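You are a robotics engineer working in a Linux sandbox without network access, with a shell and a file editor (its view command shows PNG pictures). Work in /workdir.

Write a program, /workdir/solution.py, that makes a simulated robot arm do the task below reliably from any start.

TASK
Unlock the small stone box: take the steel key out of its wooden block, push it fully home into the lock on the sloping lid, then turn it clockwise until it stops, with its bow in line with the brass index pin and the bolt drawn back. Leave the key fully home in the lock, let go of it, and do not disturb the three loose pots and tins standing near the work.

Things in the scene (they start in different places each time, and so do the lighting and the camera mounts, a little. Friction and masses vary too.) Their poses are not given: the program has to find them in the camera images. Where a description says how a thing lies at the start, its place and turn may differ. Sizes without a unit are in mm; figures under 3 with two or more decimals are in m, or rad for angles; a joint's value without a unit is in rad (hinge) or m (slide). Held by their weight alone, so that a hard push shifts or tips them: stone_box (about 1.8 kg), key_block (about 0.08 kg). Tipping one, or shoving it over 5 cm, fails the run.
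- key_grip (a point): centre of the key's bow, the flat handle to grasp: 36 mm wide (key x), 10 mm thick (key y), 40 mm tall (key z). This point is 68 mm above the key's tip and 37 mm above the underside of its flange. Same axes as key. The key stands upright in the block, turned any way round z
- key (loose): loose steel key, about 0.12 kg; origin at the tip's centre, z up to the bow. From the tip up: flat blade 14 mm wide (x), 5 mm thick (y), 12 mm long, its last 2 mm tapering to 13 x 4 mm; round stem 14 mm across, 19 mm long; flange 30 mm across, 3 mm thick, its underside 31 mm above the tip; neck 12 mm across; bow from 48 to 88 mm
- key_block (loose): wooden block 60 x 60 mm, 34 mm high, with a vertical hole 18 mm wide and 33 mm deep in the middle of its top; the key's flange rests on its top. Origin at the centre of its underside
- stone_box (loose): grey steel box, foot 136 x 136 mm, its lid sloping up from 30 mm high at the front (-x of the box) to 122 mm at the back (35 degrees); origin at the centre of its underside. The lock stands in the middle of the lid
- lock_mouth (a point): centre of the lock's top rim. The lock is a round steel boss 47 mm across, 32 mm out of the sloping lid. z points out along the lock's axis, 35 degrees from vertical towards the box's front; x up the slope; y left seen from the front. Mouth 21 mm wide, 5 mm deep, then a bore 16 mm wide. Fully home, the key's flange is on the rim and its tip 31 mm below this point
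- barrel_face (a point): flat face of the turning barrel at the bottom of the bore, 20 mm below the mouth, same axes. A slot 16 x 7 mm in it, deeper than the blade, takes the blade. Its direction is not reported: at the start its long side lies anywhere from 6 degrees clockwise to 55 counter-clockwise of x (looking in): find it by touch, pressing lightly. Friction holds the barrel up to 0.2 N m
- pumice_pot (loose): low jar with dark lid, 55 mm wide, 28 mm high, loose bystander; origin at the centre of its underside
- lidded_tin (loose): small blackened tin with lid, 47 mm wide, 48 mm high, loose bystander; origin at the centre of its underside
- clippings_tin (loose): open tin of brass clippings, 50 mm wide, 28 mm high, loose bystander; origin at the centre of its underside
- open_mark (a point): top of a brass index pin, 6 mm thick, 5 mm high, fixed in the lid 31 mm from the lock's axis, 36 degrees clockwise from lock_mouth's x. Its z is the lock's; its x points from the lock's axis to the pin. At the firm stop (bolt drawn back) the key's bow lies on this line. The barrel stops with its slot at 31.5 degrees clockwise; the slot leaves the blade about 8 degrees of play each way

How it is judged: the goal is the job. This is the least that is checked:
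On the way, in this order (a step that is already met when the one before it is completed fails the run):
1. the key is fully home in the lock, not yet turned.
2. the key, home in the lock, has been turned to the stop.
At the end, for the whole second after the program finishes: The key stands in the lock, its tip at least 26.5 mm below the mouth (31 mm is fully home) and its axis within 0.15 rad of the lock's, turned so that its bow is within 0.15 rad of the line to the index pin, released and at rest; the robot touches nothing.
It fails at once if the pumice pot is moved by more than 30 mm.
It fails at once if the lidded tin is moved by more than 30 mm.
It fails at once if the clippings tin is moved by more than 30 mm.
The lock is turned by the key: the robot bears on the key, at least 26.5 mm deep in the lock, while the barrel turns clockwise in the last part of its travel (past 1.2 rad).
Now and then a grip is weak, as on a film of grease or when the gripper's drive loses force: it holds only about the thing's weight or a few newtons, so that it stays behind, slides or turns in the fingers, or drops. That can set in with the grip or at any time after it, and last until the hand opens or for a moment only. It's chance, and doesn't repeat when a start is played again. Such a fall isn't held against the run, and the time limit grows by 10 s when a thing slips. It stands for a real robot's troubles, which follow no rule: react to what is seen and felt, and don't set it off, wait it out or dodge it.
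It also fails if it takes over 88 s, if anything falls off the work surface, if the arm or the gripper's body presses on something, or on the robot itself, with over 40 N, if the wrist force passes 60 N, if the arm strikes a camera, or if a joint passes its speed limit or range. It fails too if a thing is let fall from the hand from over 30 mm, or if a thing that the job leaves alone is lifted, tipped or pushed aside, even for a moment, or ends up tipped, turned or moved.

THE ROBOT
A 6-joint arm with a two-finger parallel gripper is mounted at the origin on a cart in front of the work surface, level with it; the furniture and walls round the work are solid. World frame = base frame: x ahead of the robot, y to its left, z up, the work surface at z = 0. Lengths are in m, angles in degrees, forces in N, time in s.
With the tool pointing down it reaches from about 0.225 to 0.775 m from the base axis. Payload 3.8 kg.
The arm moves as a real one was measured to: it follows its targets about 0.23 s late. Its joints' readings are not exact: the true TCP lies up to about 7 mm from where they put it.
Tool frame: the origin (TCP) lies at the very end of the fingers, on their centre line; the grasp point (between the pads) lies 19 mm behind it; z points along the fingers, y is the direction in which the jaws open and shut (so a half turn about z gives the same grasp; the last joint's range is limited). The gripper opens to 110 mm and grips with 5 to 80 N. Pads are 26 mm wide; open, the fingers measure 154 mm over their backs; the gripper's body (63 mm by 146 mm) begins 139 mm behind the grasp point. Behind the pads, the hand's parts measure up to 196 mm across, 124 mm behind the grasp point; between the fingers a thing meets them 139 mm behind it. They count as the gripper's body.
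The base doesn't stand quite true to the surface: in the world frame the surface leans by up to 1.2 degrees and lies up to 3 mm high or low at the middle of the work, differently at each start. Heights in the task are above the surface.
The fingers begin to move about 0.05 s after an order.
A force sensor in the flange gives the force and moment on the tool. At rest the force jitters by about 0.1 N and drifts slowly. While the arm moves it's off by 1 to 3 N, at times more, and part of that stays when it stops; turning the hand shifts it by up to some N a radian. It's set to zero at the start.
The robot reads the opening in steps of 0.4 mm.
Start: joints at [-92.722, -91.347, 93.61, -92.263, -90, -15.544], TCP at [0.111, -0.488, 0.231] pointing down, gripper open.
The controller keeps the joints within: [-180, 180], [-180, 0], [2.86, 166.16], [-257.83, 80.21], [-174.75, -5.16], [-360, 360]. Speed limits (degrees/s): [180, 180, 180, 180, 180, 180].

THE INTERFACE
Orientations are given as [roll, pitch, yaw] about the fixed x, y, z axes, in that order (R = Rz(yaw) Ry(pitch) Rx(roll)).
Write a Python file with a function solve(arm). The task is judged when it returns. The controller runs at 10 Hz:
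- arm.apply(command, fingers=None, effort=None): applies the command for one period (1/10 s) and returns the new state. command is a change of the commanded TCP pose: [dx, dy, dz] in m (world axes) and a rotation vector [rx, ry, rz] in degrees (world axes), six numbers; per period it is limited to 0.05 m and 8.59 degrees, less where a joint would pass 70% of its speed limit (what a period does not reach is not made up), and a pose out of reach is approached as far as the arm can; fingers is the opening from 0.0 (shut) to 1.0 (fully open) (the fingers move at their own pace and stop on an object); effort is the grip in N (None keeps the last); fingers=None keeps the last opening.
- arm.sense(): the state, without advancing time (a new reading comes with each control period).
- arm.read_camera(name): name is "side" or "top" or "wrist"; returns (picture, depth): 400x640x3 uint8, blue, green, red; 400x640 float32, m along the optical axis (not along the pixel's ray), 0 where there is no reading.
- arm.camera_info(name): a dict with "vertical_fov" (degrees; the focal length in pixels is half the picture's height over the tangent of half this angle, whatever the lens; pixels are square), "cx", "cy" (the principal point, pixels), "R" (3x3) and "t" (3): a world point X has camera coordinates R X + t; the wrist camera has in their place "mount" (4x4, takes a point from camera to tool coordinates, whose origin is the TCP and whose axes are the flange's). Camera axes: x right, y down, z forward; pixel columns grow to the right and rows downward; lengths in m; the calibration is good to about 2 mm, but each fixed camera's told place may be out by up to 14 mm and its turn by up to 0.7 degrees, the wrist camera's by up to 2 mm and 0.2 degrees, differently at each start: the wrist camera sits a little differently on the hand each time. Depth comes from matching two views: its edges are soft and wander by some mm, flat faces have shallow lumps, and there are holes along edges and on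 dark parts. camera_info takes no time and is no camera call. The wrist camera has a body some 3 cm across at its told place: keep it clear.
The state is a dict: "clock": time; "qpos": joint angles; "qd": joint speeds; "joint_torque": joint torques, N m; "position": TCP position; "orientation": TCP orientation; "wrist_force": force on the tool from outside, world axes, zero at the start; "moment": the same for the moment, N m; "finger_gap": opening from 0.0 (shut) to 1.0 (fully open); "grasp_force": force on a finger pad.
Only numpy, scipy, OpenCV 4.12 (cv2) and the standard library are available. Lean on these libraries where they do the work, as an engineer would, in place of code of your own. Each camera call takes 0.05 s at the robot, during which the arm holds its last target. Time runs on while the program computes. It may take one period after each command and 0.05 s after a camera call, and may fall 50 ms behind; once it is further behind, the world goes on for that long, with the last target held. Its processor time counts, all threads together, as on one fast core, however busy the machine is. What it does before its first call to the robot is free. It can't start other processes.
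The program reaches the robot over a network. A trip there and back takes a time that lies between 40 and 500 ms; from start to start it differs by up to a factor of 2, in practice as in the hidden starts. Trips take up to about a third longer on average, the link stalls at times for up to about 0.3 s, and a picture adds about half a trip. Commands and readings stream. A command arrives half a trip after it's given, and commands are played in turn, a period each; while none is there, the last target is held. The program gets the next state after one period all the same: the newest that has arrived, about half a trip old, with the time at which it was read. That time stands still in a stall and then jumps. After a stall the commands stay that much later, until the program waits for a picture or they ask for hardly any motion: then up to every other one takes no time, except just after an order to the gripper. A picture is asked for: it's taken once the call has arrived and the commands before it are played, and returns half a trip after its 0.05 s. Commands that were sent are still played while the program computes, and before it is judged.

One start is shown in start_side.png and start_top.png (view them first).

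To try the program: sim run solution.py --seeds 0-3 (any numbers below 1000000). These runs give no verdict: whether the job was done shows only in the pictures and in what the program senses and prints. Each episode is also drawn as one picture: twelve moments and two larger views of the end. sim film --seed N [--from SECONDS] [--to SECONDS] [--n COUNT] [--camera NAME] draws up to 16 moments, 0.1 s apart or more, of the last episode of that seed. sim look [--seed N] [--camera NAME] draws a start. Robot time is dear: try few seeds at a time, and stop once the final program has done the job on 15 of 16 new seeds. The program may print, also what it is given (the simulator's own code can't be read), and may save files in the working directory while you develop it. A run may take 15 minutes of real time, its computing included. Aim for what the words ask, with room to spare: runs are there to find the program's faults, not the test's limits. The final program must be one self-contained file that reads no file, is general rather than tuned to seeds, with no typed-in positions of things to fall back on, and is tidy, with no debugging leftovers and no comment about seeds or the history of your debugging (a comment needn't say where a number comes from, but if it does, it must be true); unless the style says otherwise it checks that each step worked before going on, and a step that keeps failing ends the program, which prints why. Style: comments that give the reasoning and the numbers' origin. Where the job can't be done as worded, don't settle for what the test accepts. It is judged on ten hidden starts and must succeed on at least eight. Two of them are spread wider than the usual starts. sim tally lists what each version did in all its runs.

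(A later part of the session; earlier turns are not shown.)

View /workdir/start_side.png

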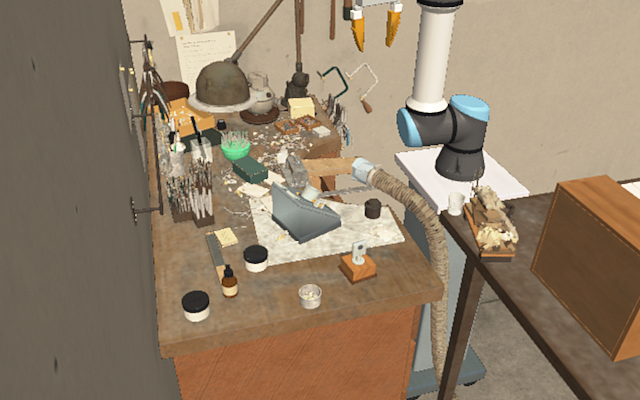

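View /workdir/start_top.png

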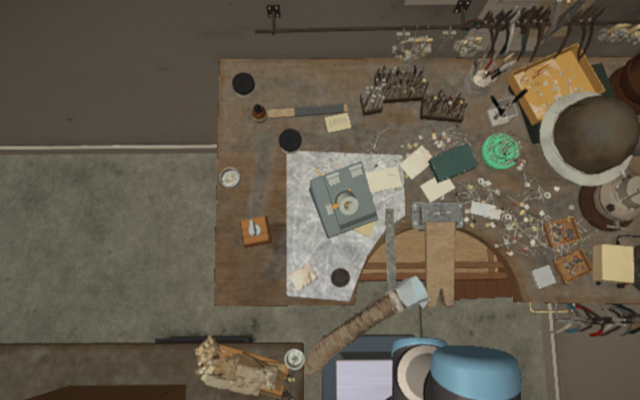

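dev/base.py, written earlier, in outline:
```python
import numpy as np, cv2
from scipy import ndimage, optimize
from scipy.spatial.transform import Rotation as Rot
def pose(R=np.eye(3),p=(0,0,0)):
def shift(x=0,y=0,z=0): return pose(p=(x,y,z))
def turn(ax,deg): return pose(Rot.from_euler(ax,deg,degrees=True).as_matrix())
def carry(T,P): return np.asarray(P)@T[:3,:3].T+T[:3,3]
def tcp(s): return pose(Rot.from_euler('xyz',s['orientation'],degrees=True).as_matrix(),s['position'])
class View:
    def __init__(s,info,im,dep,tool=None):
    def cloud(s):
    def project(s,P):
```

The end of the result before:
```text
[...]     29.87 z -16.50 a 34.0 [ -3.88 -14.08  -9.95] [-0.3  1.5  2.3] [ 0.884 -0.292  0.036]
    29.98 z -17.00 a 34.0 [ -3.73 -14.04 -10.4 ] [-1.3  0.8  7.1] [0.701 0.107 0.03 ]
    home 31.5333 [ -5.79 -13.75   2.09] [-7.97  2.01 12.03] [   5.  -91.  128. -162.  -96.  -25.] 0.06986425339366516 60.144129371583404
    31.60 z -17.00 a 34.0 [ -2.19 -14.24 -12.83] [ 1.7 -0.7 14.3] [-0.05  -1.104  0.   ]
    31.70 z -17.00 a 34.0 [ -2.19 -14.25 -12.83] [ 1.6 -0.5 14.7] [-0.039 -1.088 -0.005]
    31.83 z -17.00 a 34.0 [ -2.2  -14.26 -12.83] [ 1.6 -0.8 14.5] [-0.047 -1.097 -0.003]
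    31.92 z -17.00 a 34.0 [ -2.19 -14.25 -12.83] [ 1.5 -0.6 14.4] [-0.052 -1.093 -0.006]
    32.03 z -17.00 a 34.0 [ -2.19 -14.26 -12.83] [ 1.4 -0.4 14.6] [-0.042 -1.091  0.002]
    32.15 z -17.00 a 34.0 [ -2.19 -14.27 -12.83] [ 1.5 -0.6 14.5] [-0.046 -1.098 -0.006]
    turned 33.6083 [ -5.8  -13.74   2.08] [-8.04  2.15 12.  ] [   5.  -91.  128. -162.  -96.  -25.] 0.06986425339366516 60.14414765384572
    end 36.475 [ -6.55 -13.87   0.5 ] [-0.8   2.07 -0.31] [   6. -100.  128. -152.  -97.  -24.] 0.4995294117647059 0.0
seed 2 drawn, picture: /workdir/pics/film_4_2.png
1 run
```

```bash
cd /workdir; sed -i 's/flip,v=.45)/flip,v=.38)/' dev/p2.py; sim run dev/p2.py --seeds 1 | awk 'NR<20 || NR%2==0 || !/ z /'; cd dev; cat > v4.py <<'E'
from base import *
import pickle,glob
rows=[]
d=pickle.load(open(sorted(glob.glob('p2_*.pkl'))[-1],'rb'))
for n,info,im,dep,T in d['shots'][2:]:
    h=cv2.applyColorMap(np.clip((dep-.17)/.12*255,0,255).astype('u1'),cv2.COLORMAP_TURBO);h[dep==0]=0
    c=lambda a:cv2.resize(a[150:290,300:410],None,fx=3.5,fy=3.5,interpolation=cv2.INTER_CUBIC)
    rows.append(np.vstack([cv2.putText(c(cv2.convertScaleAbs(im,alpha=1.4)),n,(5,20),0,.7,(0,0,255)),c(h)]))
cv2.imwrite('v.png',np.vstack([np.hstack(rows[:4]),np.hstack(rows[4:8])]))
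E
python3 v4.py
```

View /workdir/dev/v.png

```text
seed 1: ran (44.87 s, 0.25 s of it while the program computed)
  peaks (forces smoothed over 0.04 s; joint_speed as a share of its limit): {'wrist_N': 13.44, 'joint_speed': 0.52}
  printed:
    box rms 0.00489326 (array([0.604, 0.046]), 24) key 1.3359375 [0.552 0.302] [-0.01940842  0.00402579  0.00226426]
    key0 6.3 [-0.   -0.    0.01] [0.91 5.   0.46] [  16.  -71.   87. -106.  -90.   16.] 0.9990588235294118 0.0
     key [555.78 290.58  32.44] yaw 156.32426779980943 size [ 8.42370251 32.89701774] top [0.0564127  0.05764418] fl [-1.85 -0.91 15.05] 0.58 [553.93565961 289.67158884]
    dy 0.0002517844929414356
    key1 8.4917 [0.   0.   0.01] [2.22 3.59 0.75] [  15.  -71.   89. -109.  -90.   39.] 0.9990588235294118 0.0
     key [556.68 289.23  32.73] yaw 156.88154841852005 size [ 8.45144146 32.6376731 ] top [0.0563018  0.05745407] fl [-2.47  0.07 14.96] 0.9 [554.2130473  289.29546862]
    pre 10.9 [-0.    0.    0.01] [2.42 3.4  0.66] [  15.  -68.   94. -116.  -90.   38.] 0.40171945701357464 0.0
    held0 12.95 [ 0.01 -0.01  0.03] [2.07 3.43 1.27] [  15.  -68.   94. -116.  -90.   38.] 0.06986425339366516 59.99574039900381
    held1 15.8417 [-0.11 -0.02 -0.15] [ 1.64  2.97 -1.97] [  15.  -71.   90. -109.  -90.   38.] 0.06637104072398191 59.99947117227748
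    lock0 19.4083 [-0.12  0.02 -0.19] [-1.12  5.18  0.15] [ -36. -109.  134. -134.  -60.  -55.] 0.06637104072398191 59.999716136071584
     lock depth [597.82  29.73  99.53] rimz -0.23 outer [-0.52 -0.23 23.36] 0.92 inner [-0.05 -0.41 11.15] 0.73
      pin -36.56015889185972 0.33105522 [597.53  29.34  99.23] [-0.5106 -0.2411  0.8253]
    lock1 21.7833 [-0.13  0.01 -0.2 ] [-1.82  5.47  0.04] [ -29.  -98.  127. -141.  -63.  -49.] 0.06637104072398191 59.99958011339004
    22.21 z 7.00 a 0.0 [-0.21  0.07  7.9 ] [ 0.1 -0.1  0.1] [0.003 0.005 0.001]
    22.29 z 6.00 a 0.0 [-0.22  0.06  7.9 ] [ 0.1 -0.2  0.2] [-0.002 -0.003  0.005]
    22.40 z 5.00 a 0.0 [-0.23  0.07  7.89] [-0.1  0.1  0.2] [-0.005 -0.002  0.008]
    22.50 z 4.00 a 0.0 [-0.23  0.07  7.89] [0.  0.  0.2] [-0.    -0.006 -0.009]
    22.70 z 2.00 a 0.0 [-0.2   0.06  7.8 ] [-0.  -0.2  0.3] [ 0.002 -0.003 -0.006]
    22.93 z 0.00 a 0.0 [-0.22  0.07  6.37] [0.7 0.2 0.2] [0.011 0.003 0.001]
    23.07 z -2.00 a 0.0 [-0.22  0.06  4.98] [0.4 1.2 0.7] [ 0.009  0.008 -0.023]
    23.31 z -4.00 a 0.0 [-0.22  0.07  2.69] [ 0.3 -0.3  0.5] [ 0.    -0.003  0.004]
    23.51 z -6.00 a 0.0 [-0.22  0.08  0.69] [0.4 0.1 0.3] [-0.001 -0.001  0.002]
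    23.73 z -8.00 a 0.0 [-0.23  0.08 -1.48] [-0.3  0.1  0.2] [-0.004  0.001  0.   ]
    23.91 z -9.50 a 0.0 [-0.23  0.07 -3.31] [0.  0.1 0. ] [ 0.007 -0.002 -0.008]
    24.12 z -10.50 a 0.0 [-0.23  0.07 -5.39] [-0.1 -0.1  0.1] [ 0.001  0.004 -0.006]
    24.32 z -11.50 a 0.0 [-0.23  0.07 -7.39] [-0.1 -0.3  0.6] [ 0.002  0.016 -0.006]
    24.48 z -12.50 a 0.0 [-0.24  0.07 -8.77] [-0.2  0.1  0. ] [ 0.006  0.005 -0.009]
    24.63 z -13.50 a 0.0 [-0.23  0.08 -9.76] [ 0.4  0.  -0. ] [ 0.002 -0.     0.004]
    24.86 z -14.50 a 0.0 [ -0.23   0.07 -10.95] [ 0.3 -0.4  0.7] [0.001 0.003 0.007]
    25.00 z -15.50 a 0.0 [ -0.23   0.09 -11.67] [ 0.4 -0.3  0.1] [-0.003  0.007 -0.011]
    25.31 z -16.50 a 0.0 [ -0.23   0.06 -13.2 ] [ 0.8 -0.   0.4] [ 0.     0.002 -0.014]
    25.51 z -17.50 a 0.0 [ -0.23   0.07 -14.21] [ 0.4  0.3 -0.2] [0.006 0.003 0.001]
    25.71 z -18.12 a 0.0 [ -0.22   0.07 -15.2 ] [ 0.8  0.  -0.4] [-0.004 -0.005 -0.011]
    25.93 z -18.36 a 0.0 [-8.000e-02 -1.000e-02 -1.618e+01] [0.1 1.2 5.1] [ 0.291  0.195 -0.01 ]
    26.13 z -18.36 a 0.0 [  0.28  -0.22 -16.97] [-0.6  0.8  9. ] [ 0.306 -0.016  0.   ]
    26.27 z -18.36 a 0.0 [  0.5   -0.29 -17.4 ] [ 0.8  0.8 10.1] [ 0.291 -0.227  0.   ]
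    26.44 z -18.36 a 0.0 [  0.64  -0.35 -17.69] [ 0.9  0.8 10.9] [ 0.305 -0.362 -0.001]
    26.69 z -18.36 a 2.0 [  0.73  -0.38 -17.83] [ 1.   0.9 11.7] [ 0.308 -0.418  0.011]
    26.80 z -18.36 a 4.0 [  0.74  -0.39 -17.85] [ 0.9  0.6 11.7] [ 0.315 -0.42   0.002]
    27.03 z -18.36 a 6.0 [  0.73  -0.39 -17.86] [ 1.1  0.9 11.6] [ 0.316 -0.424  0.006]
    27.32 z -18.36 a 8.0 [  0.73  -0.37 -17.87] [ 1.1  0.8 11.4] [ 0.337 -0.432 -0.013]
    27.50 z -18.36 a 10.0 [  0.65  -0.37 -17.9 ] [ 0.4  0.8 10.9] [ 0.2   -0.351 -0.011]
    27.67 z -18.36 a 12.0 [  0.58  -0.39 -17.93] [ 1.1  0.4 10.5] [ 0.119 -0.291 -0.015]
    27.91 z -18.36 a 14.0 [  0.43  -0.24 -18.04] [0.1 1.8 8.2] [ 0.387 -0.141 -0.007]
    28.07 z -18.36 a 16.0 [  0.4   -0.17 -18.07] [0.6 1.2 8.6] [ 0.443 -0.132  0.005]
    28.31 z -18.36 a 18.0 [  0.38  -0.11 -18.1 ] [0.5 2.1 8. ] [ 0.524 -0.176 -0.018]
    28.46 z -18.36 a 20.0 [  0.34  -0.1  -18.13] [0.3 1.6 7.7] [ 0.47  -0.191 -0.009]
    28.69 z -18.36 a 22.0 [  0.28  -0.08 -18.17] [0.  1.9 5.9] [ 0.367 -0.224 -0.018]
    28.93 z -18.36 a 24.0 [  0.13  -0.19 -18.26] [0.7 0.2 0.6] [-0.46  -0.534  0.006]
    29.09 z -18.36 a 24.0 [  0.1   -0.15 -18.29] [1.  0.2 0.3] [-0.36  -0.5   -0.006]
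    29.32 z -18.36 a 24.0 [  0.04  -0.08 -18.34] [-0.7  0.3  1.2] [-0.252 -0.416 -0.001]
    29.47 z -18.36 a 24.0 [ 1.000e-02 -4.000e-02 -1.836e+01] [0.7 1.1 0.4] [-0.157 -0.375 -0.009]
    29.60 z -19.36 a 24.0 [ -0.02   0.   -18.38] [0.6 0.9 0.4] [-0.095 -0.347 -0.016]
    29.89 z -20.36 a 24.0 [-4.000e-02  1.000e-02 -1.839e+01] [-0.1  0.8  0.5] [-0.068 -0.336 -0.004]
    30.11 z -21.36 a 24.0 [ -0.02  -0.   -18.48] [-0.4  1.   1.1] [-0.112 -0.307 -0.013]
    30.27 z -22.36 a 24.0 [ -0.02  -0.04 -18.92] [0.1 1.1 0.2] [-0.194 -0.331 -0.015]
    30.50 z -23.36 a 24.0 [-1.000e-02 -1.000e-01 -1.993e+01] [0.8 1.1 0.1] [-0.325 -0.372 -0.012]
    30.66 z -24.36 a 24.0 [-1.00e-02 -1.20e-01 -2.07e+01] [0.3 0.7 0.3] [-0.379 -0.372 -0.013]
    30.91 z -25.36 a 24.0 [ 1.000e-02 -1.500e-01 -2.189e+01] [0.6 0.1 0.2] [-0.439 -0.384 -0.005]
    31.07 z -26.36 a 24.0 [ 2.000e-02 -1.600e-01 -2.263e+01] [0.2 0.1 0.3] [-0.46  -0.384  0.003]
    31.31 z -27.36 a 24.0 [  0.03  -0.19 -23.75] [-0.2 -0.3  0.9] [-0.495 -0.39   0.003]
    31.52 z -28.36 a 24.0 [ 2.000e-02 -2.000e-01 -2.483e+01] [-0.1 -0.1  0.7] [-0.536 -0.388  0.005]
    31.73 z -29.36 a 24.0 [ 2.000e-02 -2.000e-01 -2.583e+01] [-0.3  0.2  1.3] [-0.541 -0.393 -0.005]
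    31.90 z -29.60 a 24.0 [  0.03  -0.22 -26.7 ] [-0.4  0.2  0.7] [-0.555 -0.403 -0.007]
    32.04 z -29.84 a 24.0 [  0.04  -0.21 -27.4 ] [ 0.4 -0.1  0.8] [-0.57  -0.4   -0.005]
    32.20 z -30.08 a 24.0 [  0.11  -0.31 -28.08] [-1.8  1.4  8.2] [ 0.003  0.067 -0.005]
    home 33.9167 [ 0.63 -0.22  1.19] [-10.01   4.33  13.29] [ -27.  -92.  128. -149.  -64.  -70.] 0.06637104072398191 60.00116261086987
    34.00 z -30.08 a 21.0 [  1.16  -0.55 -29.37] [ 1.   2.3 15.3] [ 0.322 -0.861 -0.024]
    34.22 z -30.08 a 15.0 [  1.18  -0.55 -29.36] [ 0.7  2.3 15.3] [ 0.322 -0.863 -0.033]
    34.34 z -30.08 a 9.0 [  1.17  -0.55 -29.37] [ 0.7  2.4 15.4] [ 0.32  -0.872 -0.024]
    34.62 z -30.08 a 3.0 [  1.06  -0.66 -29.4 ] [ 2.   0.6 12.9] [-0.164 -0.887  0.091]
    34.82 z -30.08 a -3.0 [  1.04  -0.58 -29.48] [ 2.8 -0.3  8.3] [-0.353 -1.263  0.23 ]
    34.94 z -30.08 a -9.0 [  1.03  -0.59 -29.5 ] [ 2.5 -0.8  9.6] [-0.35  -1.222  0.246]
    35.10 z -30.08 a -15.0 [  1.03  -0.58 -29.5 ] [ 3.4 -0.2  9.3] [-0.32  -1.213  0.225]
    35.40 z -30.08 a -21.0 [  1.03  -0.53 -29.51] [ 2.7 -0.4  9.1] [-0.232 -1.205  0.249]
    35.59 z -30.08 a -27.0 [  1.05  -0.51 -29.51] [ 2.7 -0.7  9.3] [-0.18  -1.229  0.259]
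    35.83 z -30.08 a -30.6 [  1.07  -0.49 -29.5 ] [ 3.8 -0.1  8.5] [-0.148 -1.281  0.241]
    36.01 z -30.08 a -31.8 [  1.09  -0.48 -29.5 ] [ 2.8 -1.1  9.2] [-0.142 -1.315  0.259]
    36.19 z -30.08 a -33.0 [  1.1   -0.47 -29.5 ] [ 3.6 -1.   9.4] [-0.134 -1.359  0.26 ]
    36.37 z -30.08 a -34.2 [  1.12  -0.47 -29.5 ] [ 3.7 -2.4  9.1] [-0.149 -1.387  0.264]
    36.62 z -30.08 a -35.4 [  1.13  -0.48 -29.49] [ 3.7 -2.2  8.8] [-0.155 -1.407  0.278]
    36.82 z -30.08 a -36.6 [  1.13  -0.47 -29.49] [ 3.6 -2.4  8.6] [-0.162 -1.405  0.268]
    37.00 z -30.08 a -37.8 [  1.15  -0.48 -29.48] [ 3.9 -2.8  9.4] [-0.159 -1.417  0.286]
    37.23 z -30.08 a -39.0 [  1.14  -0.49 -29.49] [ 4.  -2.6  8.8] [-0.161 -1.433  0.285]
    37.37 z -30.08 a -40.2 [  1.14  -0.48 -29.49] [ 4.4 -1.9  8.6] [-0.169 -1.443  0.275]
    37.60 z -30.08 a -41.4 [  1.14  -0.48 -29.49] [ 4.1 -2.4  8.9] [-0.179 -1.436  0.284]
    37.81 z -30.08 a -42.6 [  1.15  -0.48 -29.49] [ 4.3 -2.6  8.9] [-0.173 -1.454  0.288]
    38.00 z -30.08 a -43.8 [  1.16  -0.48 -29.49] [ 4.1 -2.7  8.6] [-0.19  -1.456  0.285]
    38.16 z -30.08 a -45.0 [  1.16  -0.49 -29.48] [ 4.  -2.5  8.8] [-0.191 -1.463  0.275]
    38.32 z -30.08 a -45.0 [  1.15  -0.49 -29.49] [ 3.9 -3.5  8.8] [-0.208 -1.475  0.289]
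    38.62 z -30.08 a -45.0 [  1.17  -0.49 -29.48] [ 4.4 -3.1  8.6] [-0.195 -1.471  0.29 ]
    38.79 z -30.08 a -45.0 [  1.17  -0.49 -29.48] [ 4.3 -3.1  9.3] [-0.204 -1.469  0.29 ]
    turned 40.4083 [ 0.67 -0.15  1.09] [-1.94  1.97  9.93] [ -27.  -92.  128. -149.  -64.   -2.] 0.06637104072398191 60.10145348898732
    end 43.3667 [-0.    0.   -0.01] [-0.6   2.63  1.09] [ -31. -101.  127. -137.  -62.   -6.] 0.4995294117647059 0.0
seed 1 drawn, picture: /workdir/pics/film_5_1.png
1 run
```

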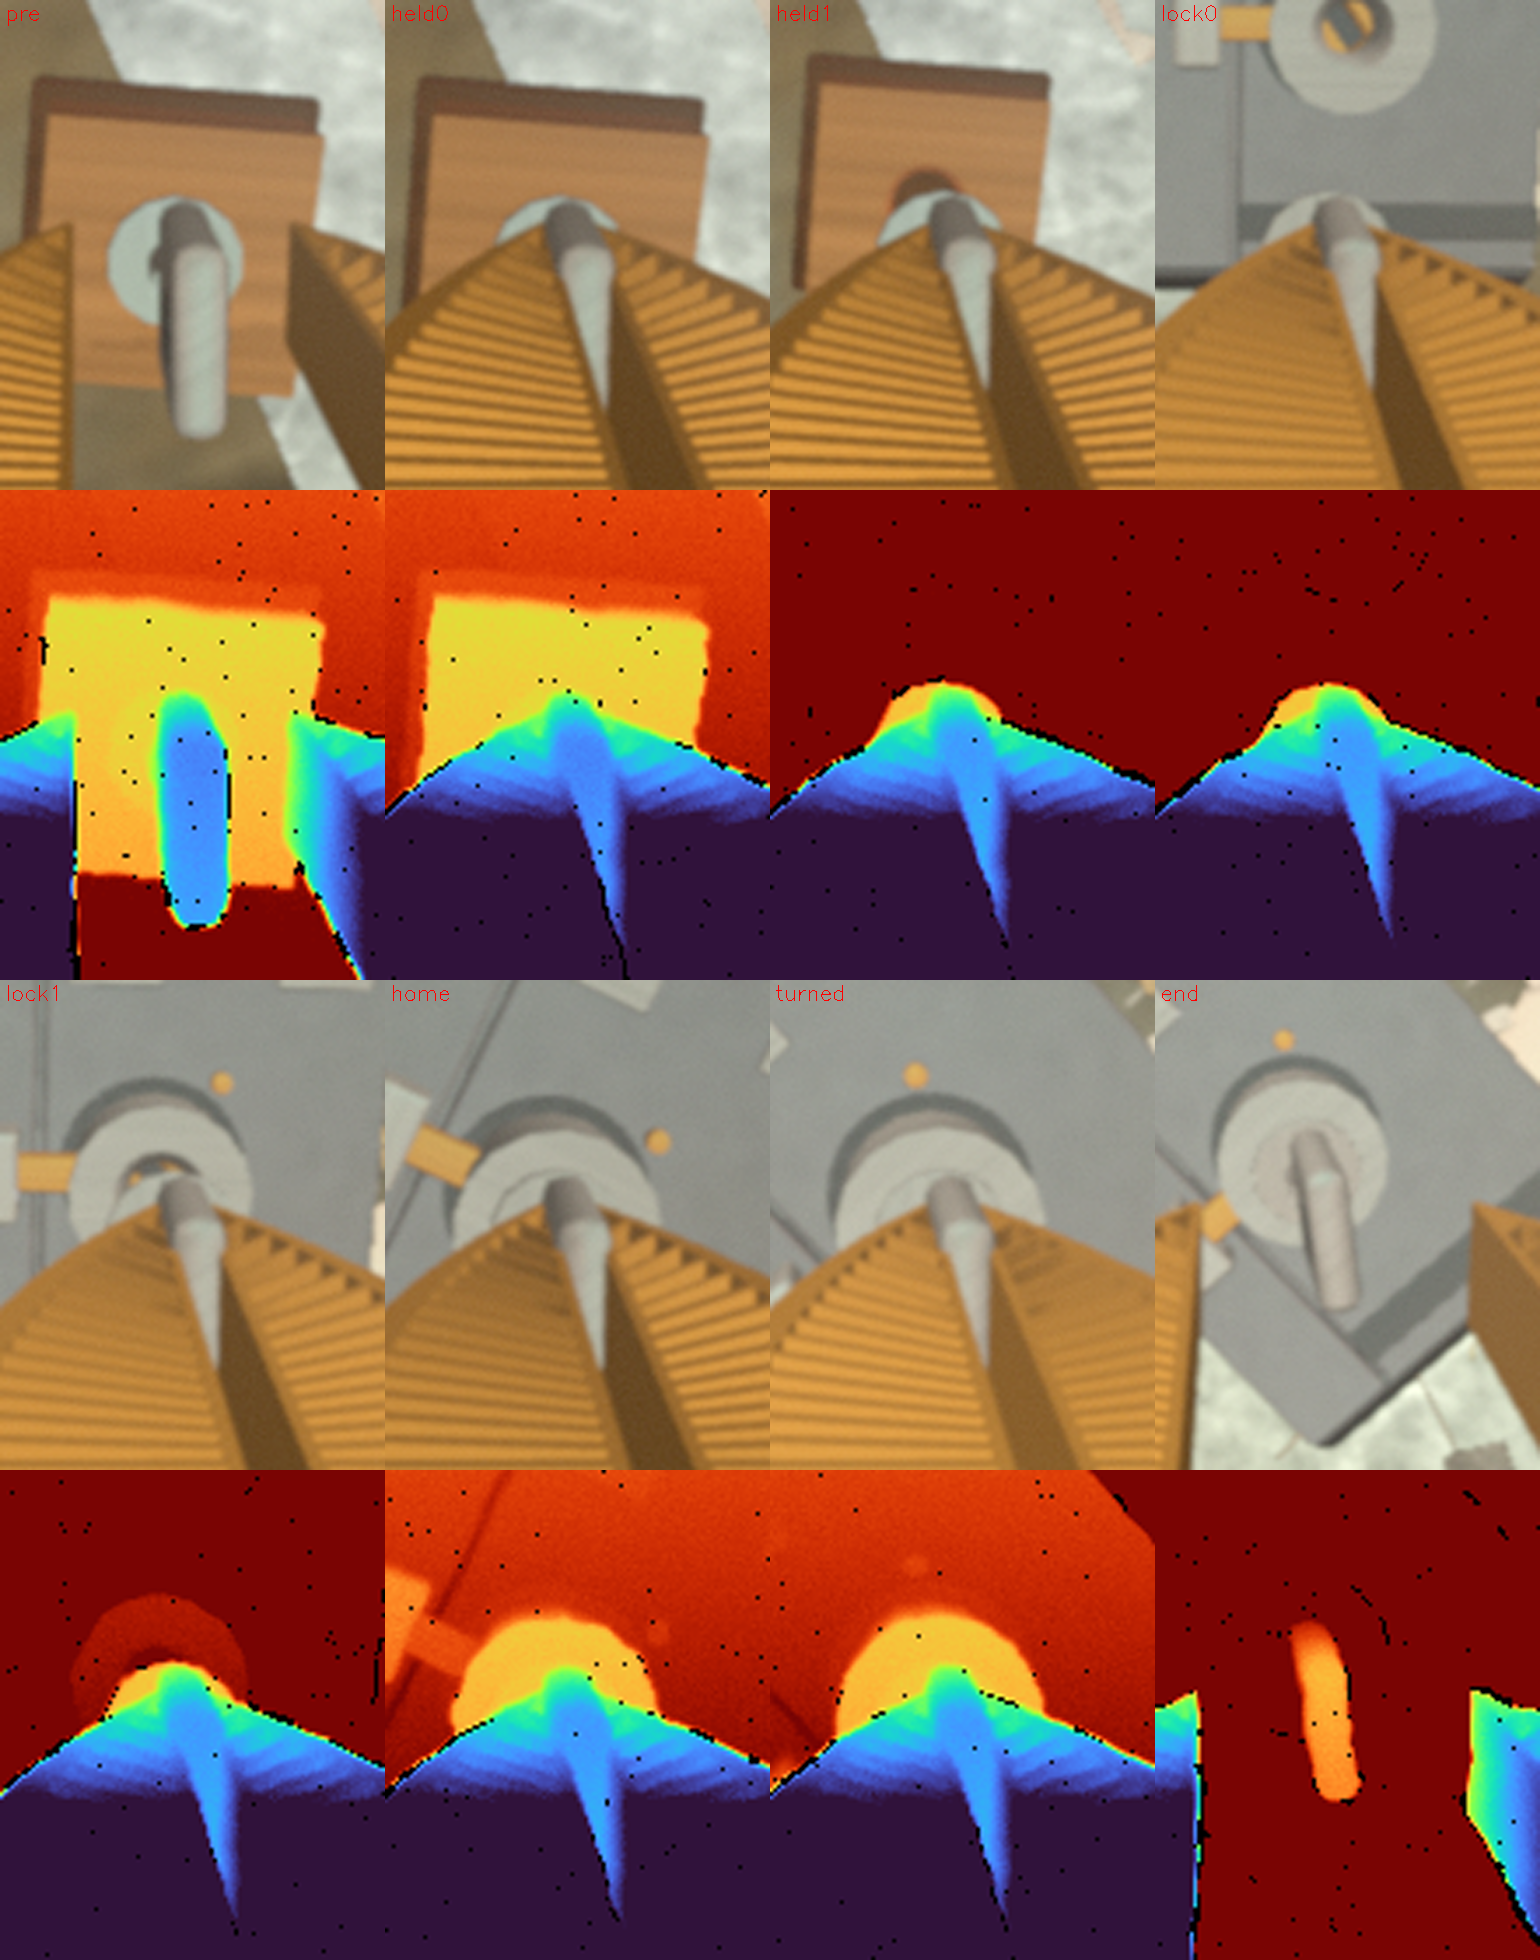

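```bash
cd /workdir/dev; cat > v5.py <<'E'
from base import *
exec(open('fine.py').read())
import pickle,glob
np.set_printoptions(suppress=True,precision=2,linewidth=150)
d=pickle.load(open(sorted(glob.glob('p2_*.pkl'))[-1],'rb'));L=d['L'];out=[]
for n,info,im,dep,T in d['shots']:
    v=View(info,im,dep,T);W=v.cloud()[0];P=carry(inv(T),W)*1e3
    k=(abs(P[:,0]+6)<6)&(abs(P[:,1])<2.5)&(abs(P[:,2]+39)<12);r=np.hypot(P[:,0],P[:,1]);k2=(r<14)&(abs(P[:,1])>7)&(abs(P[:,2]-15)<6)
    print(n,'bowtop',np.median(P[k,2]) if k.any() else 0,'flange',np.median(P[k2,2]) if k2.any() else 0)
    if n in('key0','key1','pre','held0','held1'):
        Q=carry(inv(d['K']),W)*1e3;r=np.hypot(Q[:,0],Q[:,1]);print('   block',np.median(Q[(r>18)&(r<28)&(abs(Q[:,2]-31)<6),2]))
    else:
        Q=carry(inv(L),W)*1e3;r=np.hypot(Q[:,0],Q[:,1]);k=(r>34)&(r<55)&(abs(Q[:,2]+32)<6)&(Q[:,1]<28);z=np.median(Q[k,2])
        X=inv(L)@T@turn('y',180)
        print('   lid',z,'rim',np.median(Q[(r>17)&(r<22)&(abs(Q[:,2])<6),2]),'tool',X[:3,3]*1e3,Rot.from_matrix(X[:3,:3]).as_rotvec(degrees=True),circle_edge(v,L@shift(z=z+32)if 0 else L@shift(z=(z+32)*1e-3),.0233,.003)[0]*1e3)
        g=np.arange(-.08,.08,.0004);x,y=np.meshgrid(-g,-g,indexing='ij');o=sample(v,carry(L,np.dstack([x,y,0*x+z*1e-3+.005])))*1.4
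        cv2.drawMarker(o,(200,200),(0,0,255),0,400);out.append(o)
cv2.imwrite('v.png',np.hstack(out))
E
python3 v5.py
```

View /workdir/dev/v.png

View /workdir/pics/film_5_1.png

```text
key0 bowtop 0 flange 0
   block 30.749597666104606
key1 bowtop 0 flange 0
   block 31.06833549518165
pre bowtop -38.84375279188028 flange 14.916166444578508
   block 31.075520473234754
held0 bowtop -39.06371452375713 flange 14.443392469664081
   block 30.761771390069303
held1 bowtop -34.76908598697939 flange 18.854723992505722
   block 30.815834325018557
lock0 bowtop -34.880426820963855 flange 18.869993951333374
   lid -31.986815379719175 rim -0.0901056979052961 tool [-43.91  14.65  94.95] [-0.71 -0.6  -1.06] [ 0.   -0.03 23.34]
lock1 bowtop -34.80666250334444 flange 19.064432205380022
   lid -31.984931930431557 rim -0.03213541535296294 tool [-0.21 -0.19 56.9 ] [ 0.01  0.02 -0.01] [-0.56 -0.1  23.28]
home bowtop -34.839430790681774 flange 18.97141904514517
   lid -34.092080265874046 rim -2.0158076011591586 tool [ 1.17 -0.7  19.64] [-0.11 -0.1  24.06] [ 1.47 -0.61 23.39]
turned bowtop -34.97782958110665 flange 18.72172697489645
   lid -34.10935244126559 rim -2.1215688320652957 tool [ 0.89 -0.6  19.52] [ -0.03  -0.15 -44.92] [ 1.58 -0.49 23.78]
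end bowtop 0 flange 0
   lid -34.22432180972299 rim -2.3882107095491434 tool [-0.18 -0.17 78.91] [  0.   0. -45.] [ 2.53 -0.54 23.31]
[ WARN:0@0.832] global loadsave.cpp:1063 imwrite_ Unsupported depth image for selected encoder is fallbacked to CV_8U.
```

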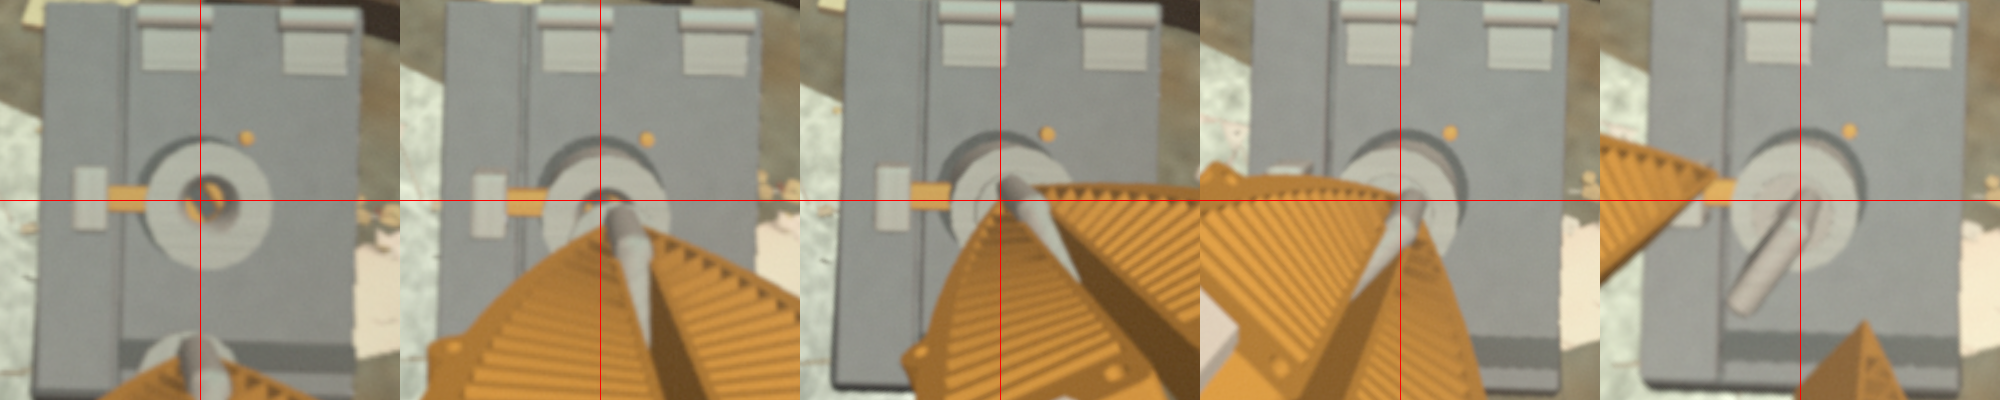

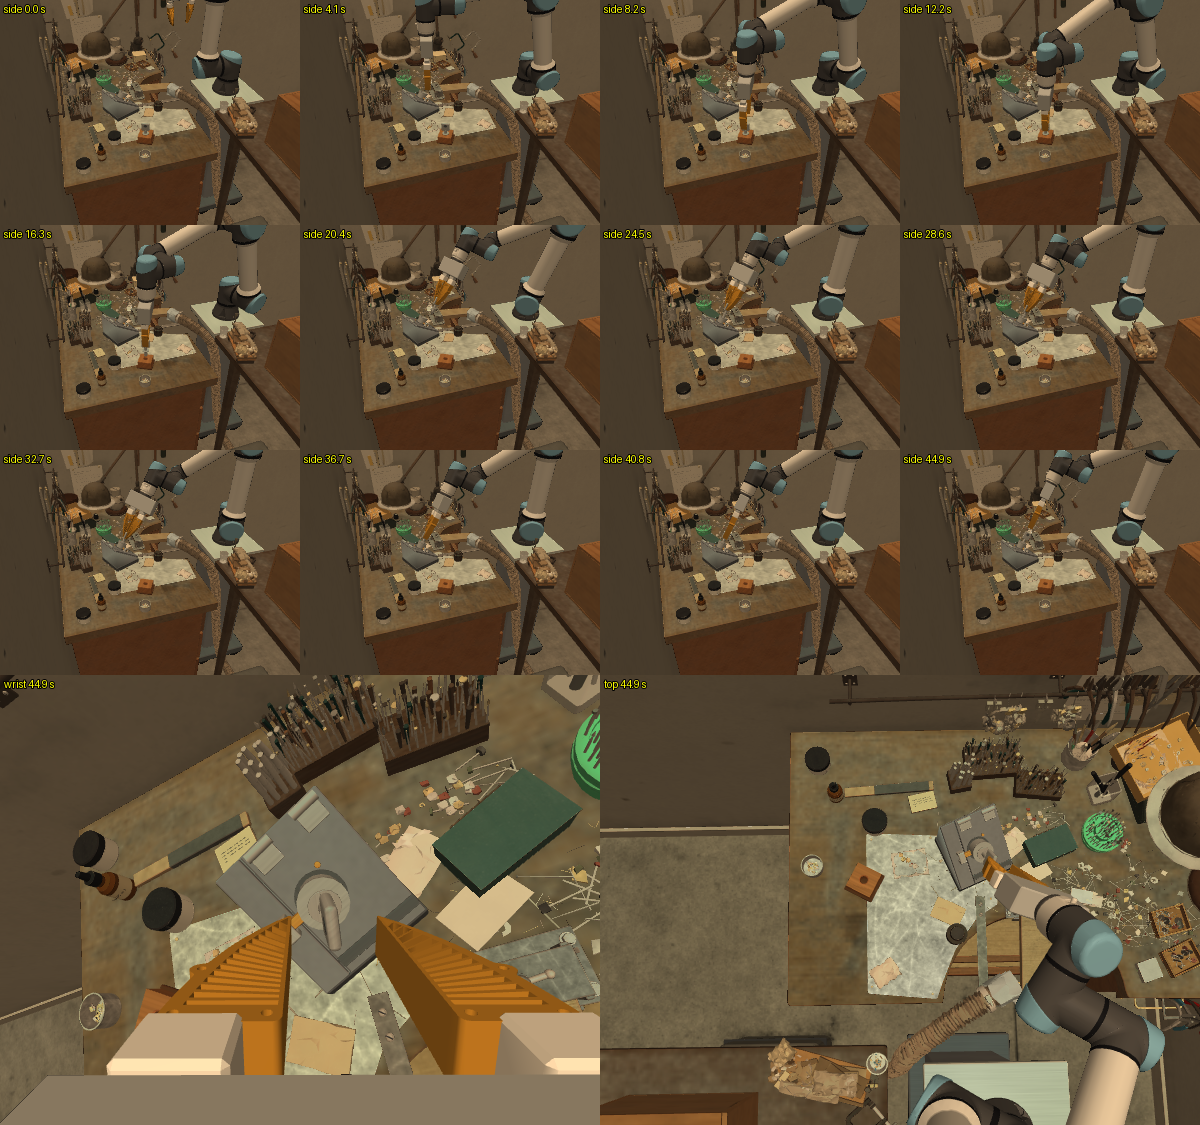

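```bash
cd /workdir/dev; cat > v6.py <<'E'
from base import *
import pickle,glob
np.set_printoptions(suppress=True,precision=3,linewidth=150)
fs=sorted(glob.glob('p2_*.pkl'))
d=pickle.load(open(fs[-1],'rb'))
for T,s in d['log']:
    if 10.8<s['clock']<14.6:print(s['clock'],s['position'][2].round(4),s['wrist_force'],round(s['grasp_force'],1),round(s['finger_gap']*110,1))
def fk(q):
    T=np.eye(4)
    for qi,dd,a,al in zip(q,(.1625,0,0,.1333,.0997,.0996),(0,-.425,-.3922,0,0,0),(90,0,0,90,-90,0)):T=T@turn('z',qi)@shift(a,0,dd)@turn('x',al)
    return T
for i in (0,60,250):
    s=d['log'][i][1];print(inv(turn('z',180)@fk(s['qpos']))@tcp(s))
L=d['L']
for T,s in d['log']:
    if 34.2<s['clock']<35.2:print(Rot.from_matrix((inv(L)@tcp(s)@turn('y',180))[:3,:3]).as_rotvec(degrees=True)[2].round(1),(s['moment']@L[:3,2]).round(3),round(s['finger_gap']*110,1))
out=[]
d0=pickle.load(open(fs[0],'rb'))
for dd,i in [(d0,0),(d,0),(d,1),(d,2),(d,4),(d0,3),(d0,4)]:
    n,info,im,dep,T=dd['shots'][i];W,c=View(info,im,dep,T).cloud();F=dd['K'] if i<3 else T@shift(z=.049)@turn('y',180)
    P=carry(inv(F),W)*1e3;k=(abs(P[:,0])<40)&(abs(P[:,1])<16)&(P[:,2]>20)&(P[:,2]<100)
    a=np.zeros((800,280,3),'u1')
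    for p,cc in zip(P[k],c[k]):
        cc=tuple(min(255,int(x*1.7)) for x in cc)
        cv2.circle(a,(int(140+p[0]*5),int(500-p[2]*5)),1,cc,-1);cv2.circle(a,(int(140+p[1]*5),int(900-p[2]*5)),1,cc,-1)
    cv2.rectangle(a,(50,60),(230,260),(0,0,255));cv2.rectangle(a,(115,460),(165,660),(0,0,255));cv2.rectangle(a,(65,330),(215,345),(0,0,255))
    out.append(a)
cv2.imwrite('v.png',np.hstack(out))
E
python3 v6.py
```

View /workdir/dev/v.png

```text
11.025 0.0477 [2.556 3.572 0.559] 0.0 44.2
11.1083 0.0477 [2.493 3.6   0.645] 0.0 44.2
11.1667 0.0477 [2.63  3.228 0.578] 0.0 44.2
11.2667 0.0477 [2.344 3.446 0.352] 0.0 44.2
11.4083 0.0477 [2.463 3.319 0.298] 0.0 39.2
11.5083 0.0477 [1.979 2.092 1.101] 18.3 9.2
11.6 0.0478 [2.317 3.465 0.896] 60.0 7.7
11.7 0.0478 [2.244 3.161 0.875] 60.0 7.7
11.8 0.0478 [2.221 3.172 0.754] 60.0 7.7
11.9 0.0478 [2.222 3.473 0.798] 60.0 7.7
12.025 0.0478 [2.355 3.189 0.705] 60.0 7.7
12.1 0.0478 [2.257 3.35  0.654] 60.0 7.7
12.2 0.0478 [2.334 3.42  0.499] 60.0 7.7
12.3333 0.0478 [2.276 3.102 0.892] 60.0 7.7
13.05 0.0478 [2.12  3.248 1.022] 60.0 7.7
13.15 0.0478 [2.096 3.196 0.895] 60.0 7.7
13.225 0.0478 [2.178 3.263 0.768] 60.0 7.7
13.325 0.0477 [2.387 3.337 0.832] 60.0 7.7
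13.4917 0.0478 [2.454 3.564 0.322] 11.9 9.6
13.5917 0.048 [ 2.374  3.174 -0.829] 11.1 9.6
13.6833 0.0489 [ 2.187  3.5   -0.71 ] 11.2 9.6
13.7833 0.0506 [ 1.928  3.539 -1.893] 11.1 9.6
13.8417 0.0522 [ 1.787  3.825 -2.193] 11.1 9.2
13.8667 0.053 [ 2.001  4.087 -2.36 ] 60.1 7.3
13.9667 0.0567 [ 1.398  4.231 -1.805] 60.0 7.3
14.1667 0.0668 [ 2.323  3.768 -0.575] 60.0 7.3
14.25 0.0715 [ 1.542  2.898 -0.589] 60.0 7.3
14.3833 0.079 [ 1.166  3.322 -1.448] 60.0 7.3
14.4833 0.0838 [ 1.044  3.919 -2.345] 60.0 7.3
14.55 0.0865 [ 1.649  3.982 -1.726] 60.0 7.3
[[ 0.    -1.     0.    -0.001]
 [ 1.     0.     0.    -0.   ]
 [-0.     0.     1.     0.241]
 [ 0.     0.     0.     1.   ]]
[[ 0.    -1.     0.    -0.001]
 [ 1.     0.    -0.     0.   ]
 [ 0.     0.     1.     0.241]
 [ 0.     0.     0.     1.   ]]
[[ 0.    -1.    -0.     0.   ]
 [ 1.     0.     0.    -0.001]
 [-0.     0.     1.     0.241]
 [ 0.     0.     0.     1.   ]]
24.1 -0.141 7.3
24.1 -0.139 7.3
24.1 -0.133 7.3
23.8 -0.094 7.3
20.8 -0.017 7.3
18.5 0.064 7.3
16.1 0.122 7.3
13.3 0.128 7.3
12.6 0.138 7.3
10.9 0.124 7.3
7.9 0.116 7.3
```

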